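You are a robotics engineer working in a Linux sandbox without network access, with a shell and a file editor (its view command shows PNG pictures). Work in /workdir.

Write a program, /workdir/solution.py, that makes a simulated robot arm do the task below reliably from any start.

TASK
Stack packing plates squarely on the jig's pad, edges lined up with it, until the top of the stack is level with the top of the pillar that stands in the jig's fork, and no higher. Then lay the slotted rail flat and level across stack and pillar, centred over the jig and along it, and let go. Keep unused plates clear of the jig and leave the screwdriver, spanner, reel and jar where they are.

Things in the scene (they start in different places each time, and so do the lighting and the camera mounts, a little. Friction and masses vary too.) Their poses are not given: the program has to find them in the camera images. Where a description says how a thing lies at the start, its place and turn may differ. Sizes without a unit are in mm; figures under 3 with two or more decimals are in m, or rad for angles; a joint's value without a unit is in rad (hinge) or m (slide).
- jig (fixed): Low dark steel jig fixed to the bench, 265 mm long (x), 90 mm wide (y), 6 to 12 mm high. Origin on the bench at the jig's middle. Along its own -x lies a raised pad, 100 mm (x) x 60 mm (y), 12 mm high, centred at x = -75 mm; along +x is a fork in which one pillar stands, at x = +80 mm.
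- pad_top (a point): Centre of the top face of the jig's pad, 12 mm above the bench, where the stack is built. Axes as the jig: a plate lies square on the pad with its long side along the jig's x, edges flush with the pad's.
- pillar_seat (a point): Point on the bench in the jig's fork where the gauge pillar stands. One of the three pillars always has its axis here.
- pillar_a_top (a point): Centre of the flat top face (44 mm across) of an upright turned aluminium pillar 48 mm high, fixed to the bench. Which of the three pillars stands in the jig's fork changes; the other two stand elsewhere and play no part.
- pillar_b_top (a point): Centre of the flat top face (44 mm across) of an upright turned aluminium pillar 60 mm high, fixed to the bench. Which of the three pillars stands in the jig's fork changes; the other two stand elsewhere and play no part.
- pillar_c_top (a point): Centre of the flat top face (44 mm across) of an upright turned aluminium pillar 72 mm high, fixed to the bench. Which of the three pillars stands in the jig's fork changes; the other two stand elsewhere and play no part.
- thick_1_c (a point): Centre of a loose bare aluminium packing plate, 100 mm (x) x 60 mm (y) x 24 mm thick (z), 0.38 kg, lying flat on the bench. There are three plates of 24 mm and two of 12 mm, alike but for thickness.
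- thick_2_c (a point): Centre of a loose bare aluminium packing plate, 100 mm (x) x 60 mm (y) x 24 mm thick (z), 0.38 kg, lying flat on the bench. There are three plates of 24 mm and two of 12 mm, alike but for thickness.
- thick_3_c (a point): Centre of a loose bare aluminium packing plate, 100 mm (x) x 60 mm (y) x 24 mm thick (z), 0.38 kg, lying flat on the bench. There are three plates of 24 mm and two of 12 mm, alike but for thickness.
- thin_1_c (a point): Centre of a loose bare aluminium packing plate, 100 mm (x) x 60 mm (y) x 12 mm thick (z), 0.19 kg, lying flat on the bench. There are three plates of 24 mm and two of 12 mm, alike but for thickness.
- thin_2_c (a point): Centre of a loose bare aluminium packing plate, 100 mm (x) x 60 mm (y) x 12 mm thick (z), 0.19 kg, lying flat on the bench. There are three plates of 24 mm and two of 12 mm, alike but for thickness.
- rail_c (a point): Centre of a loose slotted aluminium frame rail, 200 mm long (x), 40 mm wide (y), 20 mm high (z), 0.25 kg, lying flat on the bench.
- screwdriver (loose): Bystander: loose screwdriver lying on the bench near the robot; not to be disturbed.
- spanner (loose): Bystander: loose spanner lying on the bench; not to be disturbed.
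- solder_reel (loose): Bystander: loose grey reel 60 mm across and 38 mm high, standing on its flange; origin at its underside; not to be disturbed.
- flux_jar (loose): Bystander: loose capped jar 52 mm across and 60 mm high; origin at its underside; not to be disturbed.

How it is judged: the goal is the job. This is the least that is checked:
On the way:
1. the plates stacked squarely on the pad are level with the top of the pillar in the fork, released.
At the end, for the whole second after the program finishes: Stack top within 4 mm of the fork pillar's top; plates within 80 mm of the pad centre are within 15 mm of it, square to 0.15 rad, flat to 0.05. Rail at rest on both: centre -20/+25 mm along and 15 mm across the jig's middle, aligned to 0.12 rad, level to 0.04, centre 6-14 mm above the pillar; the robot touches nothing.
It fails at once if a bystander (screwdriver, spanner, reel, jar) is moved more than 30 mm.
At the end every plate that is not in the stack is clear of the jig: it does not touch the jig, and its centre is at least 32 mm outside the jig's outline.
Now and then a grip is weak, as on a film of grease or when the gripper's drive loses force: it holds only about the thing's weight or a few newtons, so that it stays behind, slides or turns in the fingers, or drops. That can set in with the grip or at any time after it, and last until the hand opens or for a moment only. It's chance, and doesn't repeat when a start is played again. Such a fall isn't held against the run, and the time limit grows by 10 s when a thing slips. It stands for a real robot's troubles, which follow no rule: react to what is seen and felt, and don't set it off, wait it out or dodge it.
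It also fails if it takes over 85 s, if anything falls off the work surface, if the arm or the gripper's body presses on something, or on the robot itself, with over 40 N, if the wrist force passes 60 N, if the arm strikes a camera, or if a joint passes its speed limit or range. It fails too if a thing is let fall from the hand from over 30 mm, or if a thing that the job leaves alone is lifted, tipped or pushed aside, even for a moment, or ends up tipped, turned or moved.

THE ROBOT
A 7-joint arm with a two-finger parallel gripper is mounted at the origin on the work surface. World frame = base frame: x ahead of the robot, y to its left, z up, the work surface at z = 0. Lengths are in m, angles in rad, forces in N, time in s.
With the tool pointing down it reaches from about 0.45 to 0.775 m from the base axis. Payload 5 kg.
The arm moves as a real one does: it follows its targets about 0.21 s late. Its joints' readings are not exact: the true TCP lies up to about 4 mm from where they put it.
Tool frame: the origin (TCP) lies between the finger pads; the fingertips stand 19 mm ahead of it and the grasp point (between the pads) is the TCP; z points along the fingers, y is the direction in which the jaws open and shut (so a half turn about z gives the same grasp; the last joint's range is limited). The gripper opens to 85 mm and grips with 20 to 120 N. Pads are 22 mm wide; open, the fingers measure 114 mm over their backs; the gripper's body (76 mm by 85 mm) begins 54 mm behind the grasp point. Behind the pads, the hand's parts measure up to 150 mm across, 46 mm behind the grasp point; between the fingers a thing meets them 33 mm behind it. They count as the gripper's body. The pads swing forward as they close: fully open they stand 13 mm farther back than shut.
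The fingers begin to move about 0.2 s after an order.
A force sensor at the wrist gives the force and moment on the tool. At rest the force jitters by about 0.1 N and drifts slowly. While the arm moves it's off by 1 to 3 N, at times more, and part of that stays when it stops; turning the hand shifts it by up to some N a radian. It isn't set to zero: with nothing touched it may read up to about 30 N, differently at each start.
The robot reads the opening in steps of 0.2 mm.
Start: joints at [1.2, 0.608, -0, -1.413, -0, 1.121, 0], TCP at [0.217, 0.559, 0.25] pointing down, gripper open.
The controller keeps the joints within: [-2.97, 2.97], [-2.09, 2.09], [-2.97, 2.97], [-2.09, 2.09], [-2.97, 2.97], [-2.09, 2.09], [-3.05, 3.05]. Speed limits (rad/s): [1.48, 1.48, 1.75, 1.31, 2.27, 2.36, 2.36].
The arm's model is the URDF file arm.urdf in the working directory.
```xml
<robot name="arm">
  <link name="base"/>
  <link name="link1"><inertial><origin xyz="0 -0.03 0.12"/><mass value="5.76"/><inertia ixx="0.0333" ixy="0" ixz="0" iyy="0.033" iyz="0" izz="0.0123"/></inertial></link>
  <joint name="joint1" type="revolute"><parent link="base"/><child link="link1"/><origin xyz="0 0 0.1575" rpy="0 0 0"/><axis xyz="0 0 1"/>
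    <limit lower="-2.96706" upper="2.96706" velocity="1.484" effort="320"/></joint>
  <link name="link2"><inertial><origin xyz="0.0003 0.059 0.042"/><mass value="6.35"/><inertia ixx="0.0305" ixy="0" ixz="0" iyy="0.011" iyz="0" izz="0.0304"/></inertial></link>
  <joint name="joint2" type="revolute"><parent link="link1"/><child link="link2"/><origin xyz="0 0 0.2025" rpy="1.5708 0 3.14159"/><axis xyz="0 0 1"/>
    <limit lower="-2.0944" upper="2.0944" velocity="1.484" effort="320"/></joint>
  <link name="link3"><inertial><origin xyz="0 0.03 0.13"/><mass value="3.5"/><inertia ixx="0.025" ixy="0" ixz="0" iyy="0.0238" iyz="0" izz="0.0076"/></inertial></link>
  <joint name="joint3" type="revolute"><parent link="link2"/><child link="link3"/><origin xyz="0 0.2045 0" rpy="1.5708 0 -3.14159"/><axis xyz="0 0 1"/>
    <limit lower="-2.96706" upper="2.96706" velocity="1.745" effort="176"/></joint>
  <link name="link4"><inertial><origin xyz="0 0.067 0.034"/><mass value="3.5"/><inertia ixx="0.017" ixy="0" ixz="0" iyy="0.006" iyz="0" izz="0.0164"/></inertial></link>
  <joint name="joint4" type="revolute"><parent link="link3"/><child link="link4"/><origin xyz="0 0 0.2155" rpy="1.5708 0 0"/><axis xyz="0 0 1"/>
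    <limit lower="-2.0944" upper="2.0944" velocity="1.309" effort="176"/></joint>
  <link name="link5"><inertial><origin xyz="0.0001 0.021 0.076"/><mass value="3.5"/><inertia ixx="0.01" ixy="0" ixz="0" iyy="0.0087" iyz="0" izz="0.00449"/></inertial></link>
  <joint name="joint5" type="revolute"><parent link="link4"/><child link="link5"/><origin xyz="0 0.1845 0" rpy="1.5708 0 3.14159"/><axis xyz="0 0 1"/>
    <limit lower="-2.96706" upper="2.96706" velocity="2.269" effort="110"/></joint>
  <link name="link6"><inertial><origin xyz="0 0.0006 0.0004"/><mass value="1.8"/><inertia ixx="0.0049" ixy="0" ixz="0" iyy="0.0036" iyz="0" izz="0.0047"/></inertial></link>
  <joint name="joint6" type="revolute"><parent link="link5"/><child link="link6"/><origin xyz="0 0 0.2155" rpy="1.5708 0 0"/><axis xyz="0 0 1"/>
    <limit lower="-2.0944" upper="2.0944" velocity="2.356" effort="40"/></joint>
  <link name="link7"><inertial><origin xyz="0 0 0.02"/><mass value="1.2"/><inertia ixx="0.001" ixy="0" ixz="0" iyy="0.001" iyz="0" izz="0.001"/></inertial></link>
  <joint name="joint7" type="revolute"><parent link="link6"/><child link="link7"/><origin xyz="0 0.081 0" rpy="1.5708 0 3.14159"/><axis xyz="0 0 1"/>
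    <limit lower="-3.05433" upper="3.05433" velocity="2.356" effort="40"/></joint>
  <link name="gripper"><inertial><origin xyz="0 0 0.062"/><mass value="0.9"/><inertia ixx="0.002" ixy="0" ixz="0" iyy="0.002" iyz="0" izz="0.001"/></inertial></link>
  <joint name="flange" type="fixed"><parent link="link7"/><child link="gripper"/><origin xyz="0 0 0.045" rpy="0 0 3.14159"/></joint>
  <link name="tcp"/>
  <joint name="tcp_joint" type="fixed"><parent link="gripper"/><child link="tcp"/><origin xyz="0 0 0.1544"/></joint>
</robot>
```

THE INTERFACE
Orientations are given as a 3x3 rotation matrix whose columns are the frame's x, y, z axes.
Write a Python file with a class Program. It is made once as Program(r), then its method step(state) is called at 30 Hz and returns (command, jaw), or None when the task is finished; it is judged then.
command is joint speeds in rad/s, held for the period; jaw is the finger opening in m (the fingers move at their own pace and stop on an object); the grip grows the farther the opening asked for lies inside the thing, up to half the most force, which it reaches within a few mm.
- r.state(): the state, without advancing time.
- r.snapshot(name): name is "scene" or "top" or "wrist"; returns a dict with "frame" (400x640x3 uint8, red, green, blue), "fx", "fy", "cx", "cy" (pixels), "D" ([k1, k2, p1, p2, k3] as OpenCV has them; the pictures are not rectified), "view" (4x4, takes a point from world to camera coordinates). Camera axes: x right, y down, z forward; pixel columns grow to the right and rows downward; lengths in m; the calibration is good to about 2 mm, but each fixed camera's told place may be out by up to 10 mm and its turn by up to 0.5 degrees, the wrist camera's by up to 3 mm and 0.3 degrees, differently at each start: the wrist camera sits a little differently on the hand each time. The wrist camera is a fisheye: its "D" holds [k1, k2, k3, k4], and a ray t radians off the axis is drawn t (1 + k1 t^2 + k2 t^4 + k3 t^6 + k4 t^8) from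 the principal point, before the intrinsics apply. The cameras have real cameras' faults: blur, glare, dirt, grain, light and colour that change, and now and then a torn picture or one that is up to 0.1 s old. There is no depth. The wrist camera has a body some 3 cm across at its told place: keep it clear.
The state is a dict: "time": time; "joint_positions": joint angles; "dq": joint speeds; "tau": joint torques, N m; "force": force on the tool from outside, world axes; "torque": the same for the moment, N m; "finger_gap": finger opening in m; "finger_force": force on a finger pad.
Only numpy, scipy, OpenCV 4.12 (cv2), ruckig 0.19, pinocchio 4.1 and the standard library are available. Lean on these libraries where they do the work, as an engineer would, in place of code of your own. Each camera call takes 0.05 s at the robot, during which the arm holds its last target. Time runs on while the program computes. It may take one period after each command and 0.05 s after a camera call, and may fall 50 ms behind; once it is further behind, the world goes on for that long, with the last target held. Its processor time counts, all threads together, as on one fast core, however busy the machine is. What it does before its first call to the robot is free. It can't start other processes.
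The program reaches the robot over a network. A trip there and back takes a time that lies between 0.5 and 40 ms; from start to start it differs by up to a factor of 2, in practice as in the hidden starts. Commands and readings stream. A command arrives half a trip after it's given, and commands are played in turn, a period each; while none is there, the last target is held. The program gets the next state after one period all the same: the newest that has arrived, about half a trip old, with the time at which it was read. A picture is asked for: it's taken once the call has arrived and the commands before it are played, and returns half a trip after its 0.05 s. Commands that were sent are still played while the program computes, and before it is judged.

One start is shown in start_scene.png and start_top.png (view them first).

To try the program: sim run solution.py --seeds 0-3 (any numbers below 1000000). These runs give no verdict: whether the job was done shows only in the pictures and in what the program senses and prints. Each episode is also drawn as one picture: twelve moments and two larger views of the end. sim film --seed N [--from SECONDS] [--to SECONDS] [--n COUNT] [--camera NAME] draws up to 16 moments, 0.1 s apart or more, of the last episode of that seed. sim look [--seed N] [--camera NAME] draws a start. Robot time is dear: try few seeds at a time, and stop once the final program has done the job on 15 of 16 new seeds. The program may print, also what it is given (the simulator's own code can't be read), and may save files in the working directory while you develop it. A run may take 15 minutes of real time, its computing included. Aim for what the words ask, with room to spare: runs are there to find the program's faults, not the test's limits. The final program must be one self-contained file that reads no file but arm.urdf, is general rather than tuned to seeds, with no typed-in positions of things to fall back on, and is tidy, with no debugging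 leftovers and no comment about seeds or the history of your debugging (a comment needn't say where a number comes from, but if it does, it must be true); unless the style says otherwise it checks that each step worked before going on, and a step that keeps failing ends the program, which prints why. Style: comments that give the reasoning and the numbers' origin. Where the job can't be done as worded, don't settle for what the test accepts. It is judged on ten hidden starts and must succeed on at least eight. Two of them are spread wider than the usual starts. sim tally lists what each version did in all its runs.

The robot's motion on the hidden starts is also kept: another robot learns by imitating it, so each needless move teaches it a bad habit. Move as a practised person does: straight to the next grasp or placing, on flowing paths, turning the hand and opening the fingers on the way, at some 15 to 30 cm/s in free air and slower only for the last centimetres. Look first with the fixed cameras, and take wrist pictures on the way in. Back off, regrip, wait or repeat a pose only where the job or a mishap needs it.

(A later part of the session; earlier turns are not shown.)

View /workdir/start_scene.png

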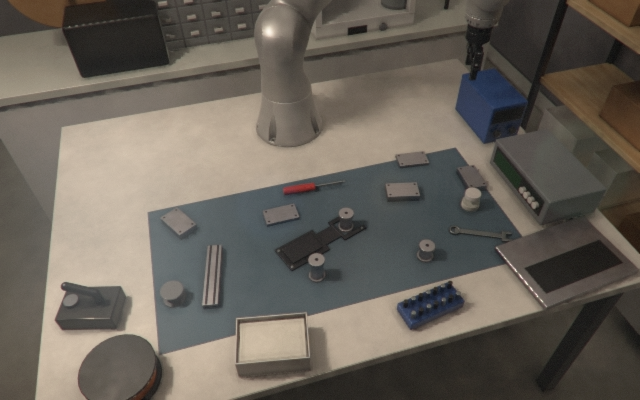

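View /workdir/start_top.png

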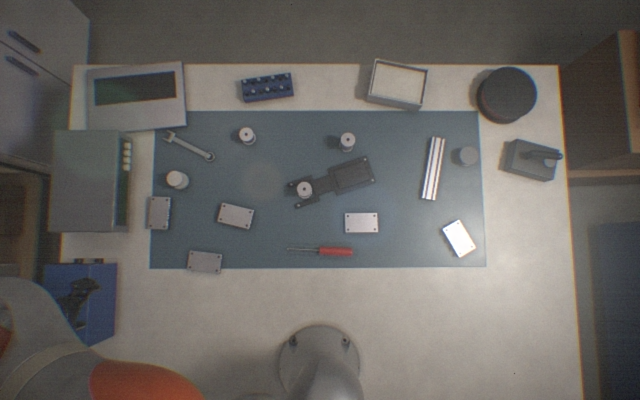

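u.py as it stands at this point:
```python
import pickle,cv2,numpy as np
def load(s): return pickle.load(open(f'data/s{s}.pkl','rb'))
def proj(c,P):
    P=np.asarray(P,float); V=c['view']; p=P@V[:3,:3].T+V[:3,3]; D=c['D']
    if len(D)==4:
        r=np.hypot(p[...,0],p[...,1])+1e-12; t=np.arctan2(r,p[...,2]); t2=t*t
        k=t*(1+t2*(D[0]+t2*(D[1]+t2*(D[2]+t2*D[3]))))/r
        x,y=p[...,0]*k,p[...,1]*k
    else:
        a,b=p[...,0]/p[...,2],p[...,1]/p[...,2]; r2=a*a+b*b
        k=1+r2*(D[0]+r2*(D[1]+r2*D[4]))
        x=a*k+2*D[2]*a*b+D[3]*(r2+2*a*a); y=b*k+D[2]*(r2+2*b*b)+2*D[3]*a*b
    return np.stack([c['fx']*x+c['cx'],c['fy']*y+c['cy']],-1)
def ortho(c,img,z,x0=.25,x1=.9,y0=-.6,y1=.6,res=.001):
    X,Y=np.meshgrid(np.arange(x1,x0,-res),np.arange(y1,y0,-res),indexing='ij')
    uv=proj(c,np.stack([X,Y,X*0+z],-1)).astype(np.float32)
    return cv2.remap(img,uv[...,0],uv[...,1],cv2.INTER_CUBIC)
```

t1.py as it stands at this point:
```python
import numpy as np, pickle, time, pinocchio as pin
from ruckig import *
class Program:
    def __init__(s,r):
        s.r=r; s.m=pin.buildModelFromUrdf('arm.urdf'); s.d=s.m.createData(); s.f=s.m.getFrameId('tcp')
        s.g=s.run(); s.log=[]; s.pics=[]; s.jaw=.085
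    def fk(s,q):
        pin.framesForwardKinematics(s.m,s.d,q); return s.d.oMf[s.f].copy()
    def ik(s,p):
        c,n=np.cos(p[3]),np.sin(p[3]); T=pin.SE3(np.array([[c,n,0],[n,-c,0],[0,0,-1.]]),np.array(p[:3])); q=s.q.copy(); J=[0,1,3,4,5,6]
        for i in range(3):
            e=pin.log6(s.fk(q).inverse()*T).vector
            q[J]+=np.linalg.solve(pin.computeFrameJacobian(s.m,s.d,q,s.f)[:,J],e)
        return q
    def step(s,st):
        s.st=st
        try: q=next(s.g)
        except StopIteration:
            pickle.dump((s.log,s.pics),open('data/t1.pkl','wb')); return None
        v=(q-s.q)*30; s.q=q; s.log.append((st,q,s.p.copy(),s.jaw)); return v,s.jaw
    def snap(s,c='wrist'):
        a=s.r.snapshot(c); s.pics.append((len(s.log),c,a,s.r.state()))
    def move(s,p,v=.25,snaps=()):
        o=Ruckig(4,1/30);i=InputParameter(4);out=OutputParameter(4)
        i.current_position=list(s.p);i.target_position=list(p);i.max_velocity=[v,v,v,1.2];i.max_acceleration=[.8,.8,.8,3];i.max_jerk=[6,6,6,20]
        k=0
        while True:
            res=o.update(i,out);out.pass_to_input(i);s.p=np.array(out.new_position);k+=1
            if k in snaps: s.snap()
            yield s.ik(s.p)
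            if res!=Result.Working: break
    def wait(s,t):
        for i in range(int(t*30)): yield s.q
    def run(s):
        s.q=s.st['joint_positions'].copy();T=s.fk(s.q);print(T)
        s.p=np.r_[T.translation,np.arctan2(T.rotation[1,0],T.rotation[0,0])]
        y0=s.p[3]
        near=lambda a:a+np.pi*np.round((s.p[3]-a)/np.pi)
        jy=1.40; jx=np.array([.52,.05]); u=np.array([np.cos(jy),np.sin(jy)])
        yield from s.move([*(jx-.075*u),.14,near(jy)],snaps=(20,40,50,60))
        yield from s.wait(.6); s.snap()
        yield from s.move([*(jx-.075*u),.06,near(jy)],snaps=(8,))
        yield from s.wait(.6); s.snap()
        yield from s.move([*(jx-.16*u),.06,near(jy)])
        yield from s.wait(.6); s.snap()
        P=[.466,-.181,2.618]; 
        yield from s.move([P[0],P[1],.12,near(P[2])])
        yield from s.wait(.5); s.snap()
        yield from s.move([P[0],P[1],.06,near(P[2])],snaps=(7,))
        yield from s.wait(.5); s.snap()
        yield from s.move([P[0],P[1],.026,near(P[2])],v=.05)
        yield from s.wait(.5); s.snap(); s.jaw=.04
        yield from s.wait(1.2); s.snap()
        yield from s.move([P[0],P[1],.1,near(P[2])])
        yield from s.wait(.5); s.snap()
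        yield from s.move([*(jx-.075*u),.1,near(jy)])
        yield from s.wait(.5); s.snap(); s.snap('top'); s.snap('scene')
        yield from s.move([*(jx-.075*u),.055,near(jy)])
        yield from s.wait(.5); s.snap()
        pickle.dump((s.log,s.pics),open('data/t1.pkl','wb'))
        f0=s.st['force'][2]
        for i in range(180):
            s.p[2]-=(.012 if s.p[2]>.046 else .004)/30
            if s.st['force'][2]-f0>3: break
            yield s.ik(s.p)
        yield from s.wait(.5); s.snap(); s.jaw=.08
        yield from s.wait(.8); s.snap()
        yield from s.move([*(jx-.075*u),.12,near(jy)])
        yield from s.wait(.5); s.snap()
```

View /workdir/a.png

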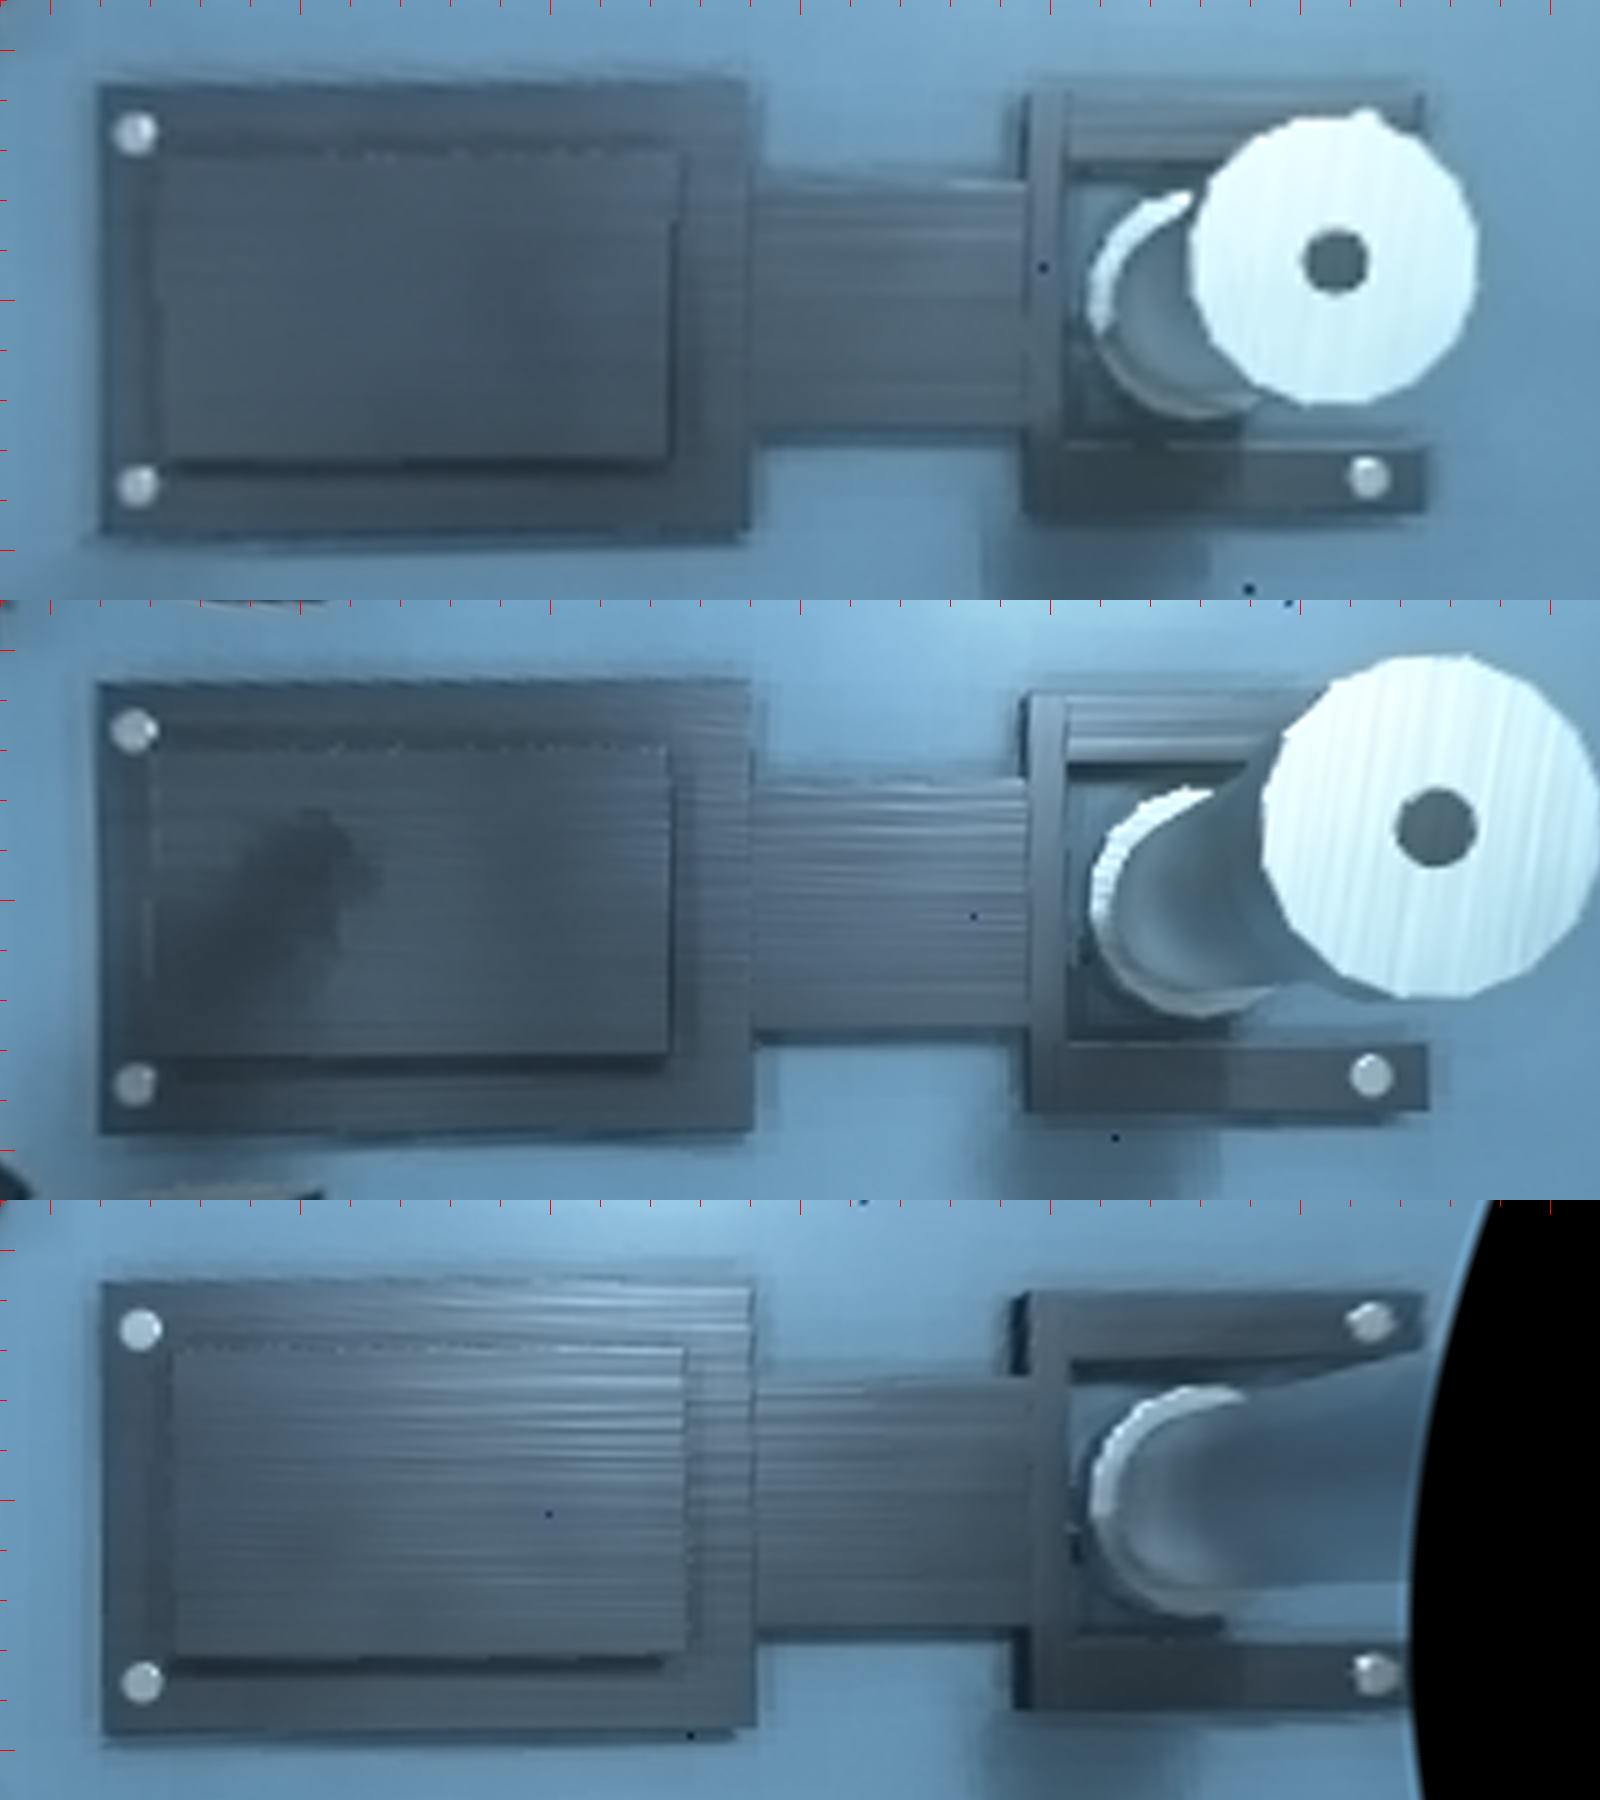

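```bash
cd /workdir; python3 - <<'E'
t=open('t1.py').read()
i=t.index("        yield from s.move([*(jx-.075*u),.14")
t=t[:i].replace('t1.pkl','t2.pkl')+'''        P=[.4655,-.1825,2.618]
        yield from s.move([P[0],P[1],.08,near(P[2])],v=.3)
        yield from s.move([P[0],P[1],.021,near(P[2])],v=.1)
        yield from s.wait(.4)
        for j in (.060,.059,.058,.057,.056,.054,.05,.056,.057,.058,.059,.0575):
            s.jaw=j
            yield from s.wait(.5 if j<.06 else .8)
            print(j,s.st['finger_gap'],s.st['finger_force'],s.st['force'].round(1))
        yield from s.move([P[0],P[1],.024,near(P[2])],v=.1)
        yield from s.wait(.5); s.snap()
        f0=s.st['force'][2]
        for i in range(80):
            s.p[2]-=.003/30
            if i%3==0: print(round(s.p[2],4),s.fk(s.st['joint_positions']).translation[2].round(4),round(s.st['force'][2]-f0,1),s.st['finger_force'])
            if s.st['force'][2]-f0>42: break
            yield s.ik(s.p)
        s.jaw=.08;s.p[2]+=.001; yield s.ik(s.p)
        yield from s.wait(.4)
        yield from s.move([P[0],P[1],.1,near(P[2])])
        P=[.657,-.151,2.932]; s.jaw=.062
        yield from s.move([P[0],P[1],.1,near(P[2])])
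        yield from s.wait(.4); s.snap()
        yield from s.move([P[0],P[1],.025,near(P[2])],v=.1,snaps=(18,))
        s.jaw=.0375
        yield from s.wait(1); s.snap(); print(s.st['finger_gap'],s.st['finger_force'],s.st['force'].round(1))
        yield from s.move([P[0],P[1],.13,near(P[2])])
        yield from s.move([*jx,.13,near(jy)])
        yield from s.wait(.4); s.snap(); s.snap('top'); s.snap('scene')
        yield from s.move([*jx,.105,near(jy)])
        yield from s.wait(.4); s.snap()
'''
open('t2.py','w').write(t)
E
sim run t2.py --seeds 7; python3 - <<'E'
from u import *
log,pics=pickle.load(open('data/t2.pkl','rb'))
ims=[p[2]['frame'][...,::-1] for p in pics]
ims=[cv2.resize(i[:330,150:500],None,fx=1.4,fy=1.4) for i in ims]
while len(ims)%4: ims.append(ims[0]*0)
cv2.imwrite('a.png',np.vstack([np.hstack(ims[i:i+4]) for i in range(0,len(ims),4)]))
E
```

View /workdir/a.png

```text
seed 7: ran (23.44 s)
  peaks (forces smoothed over 0.04 s; joint_speed as a share of its limit): {'wrist_N': 46.77, 'joint_speed': 0.64}
  printed:
      R =
        0.362357     0.932039 -8.06968e-06
        0.932039    -0.362357 -1.12924e-05
    -1.34491e-05 -3.42938e-06           -1
      p =  0.21741 0.559209 0.250316
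    
    0.06 0.060188 9.33502557745669 [ 0.2 -7.6  8.5]
    0.059 0.059368000000000004 22.005250446964055 [-1.2 -7.  15.7]
    0.058 0.058712 36.776805189438164 [-2.4 -6.5 22.9]
    0.057 0.058056 52.879312871955335 [-3.8 -5.9 29.9]
    0.056 0.057892 56.604061969555914 [-4.3 -5.7 31.9]
    0.054 0.057892 56.60627325531095 [-4.3 -5.8 32. ]
    0.05 0.057892 56.60775415599346 [-4.2 -5.7 31.8]
    0.056 0.057892 56.61267668008804 [-4.3 -5.7 32.1]
    0.057 0.057892 56.6129448171705 [-4.3 -5.7 31.9]
    0.058 0.05822 49.711111220531166 [-3.1 -6.2 28.2]
    0.059 0.05904 28.630057114642113 [ 0.5 -7.5 17. ]
    0.0575 0.058384 44.71226270310581 [-1.9 -6.5 25.5]
    0.0239 0.0379 0.0 44.098043523263186
    0.0236 0.0379 0.2 44.09835719503462
    0.0233 0.0378 0.1 44.10456385463476
    0.023 0.0375 0.3 44.105367860756814
    0.0227 0.0373 0.2 44.10693087615073
    0.0224 0.037 0.4 44.10636666929349
    0.0221 0.0367 0.6 44.10587590187788
    0.0218 0.0364 0.9 44.10431212512776
    0.0215 0.0361 1.2 44.074569751974195
    0.0212 0.0358 1.2 44.07530108699575
    0.0209 0.0356 14.0 45.479753881227225
    0.0206 0.0355 23.1 46.501558169256896
    0.0203 0.0354 32.2 47.538250379730016
    0.02 0.0353 41.9 48.57374059036374
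    0.037556 0.0 [ 2.1 -8.1  0.9]
seed 7 drawn, picture: /workdir/pics/film_21_7.png
1 run
```

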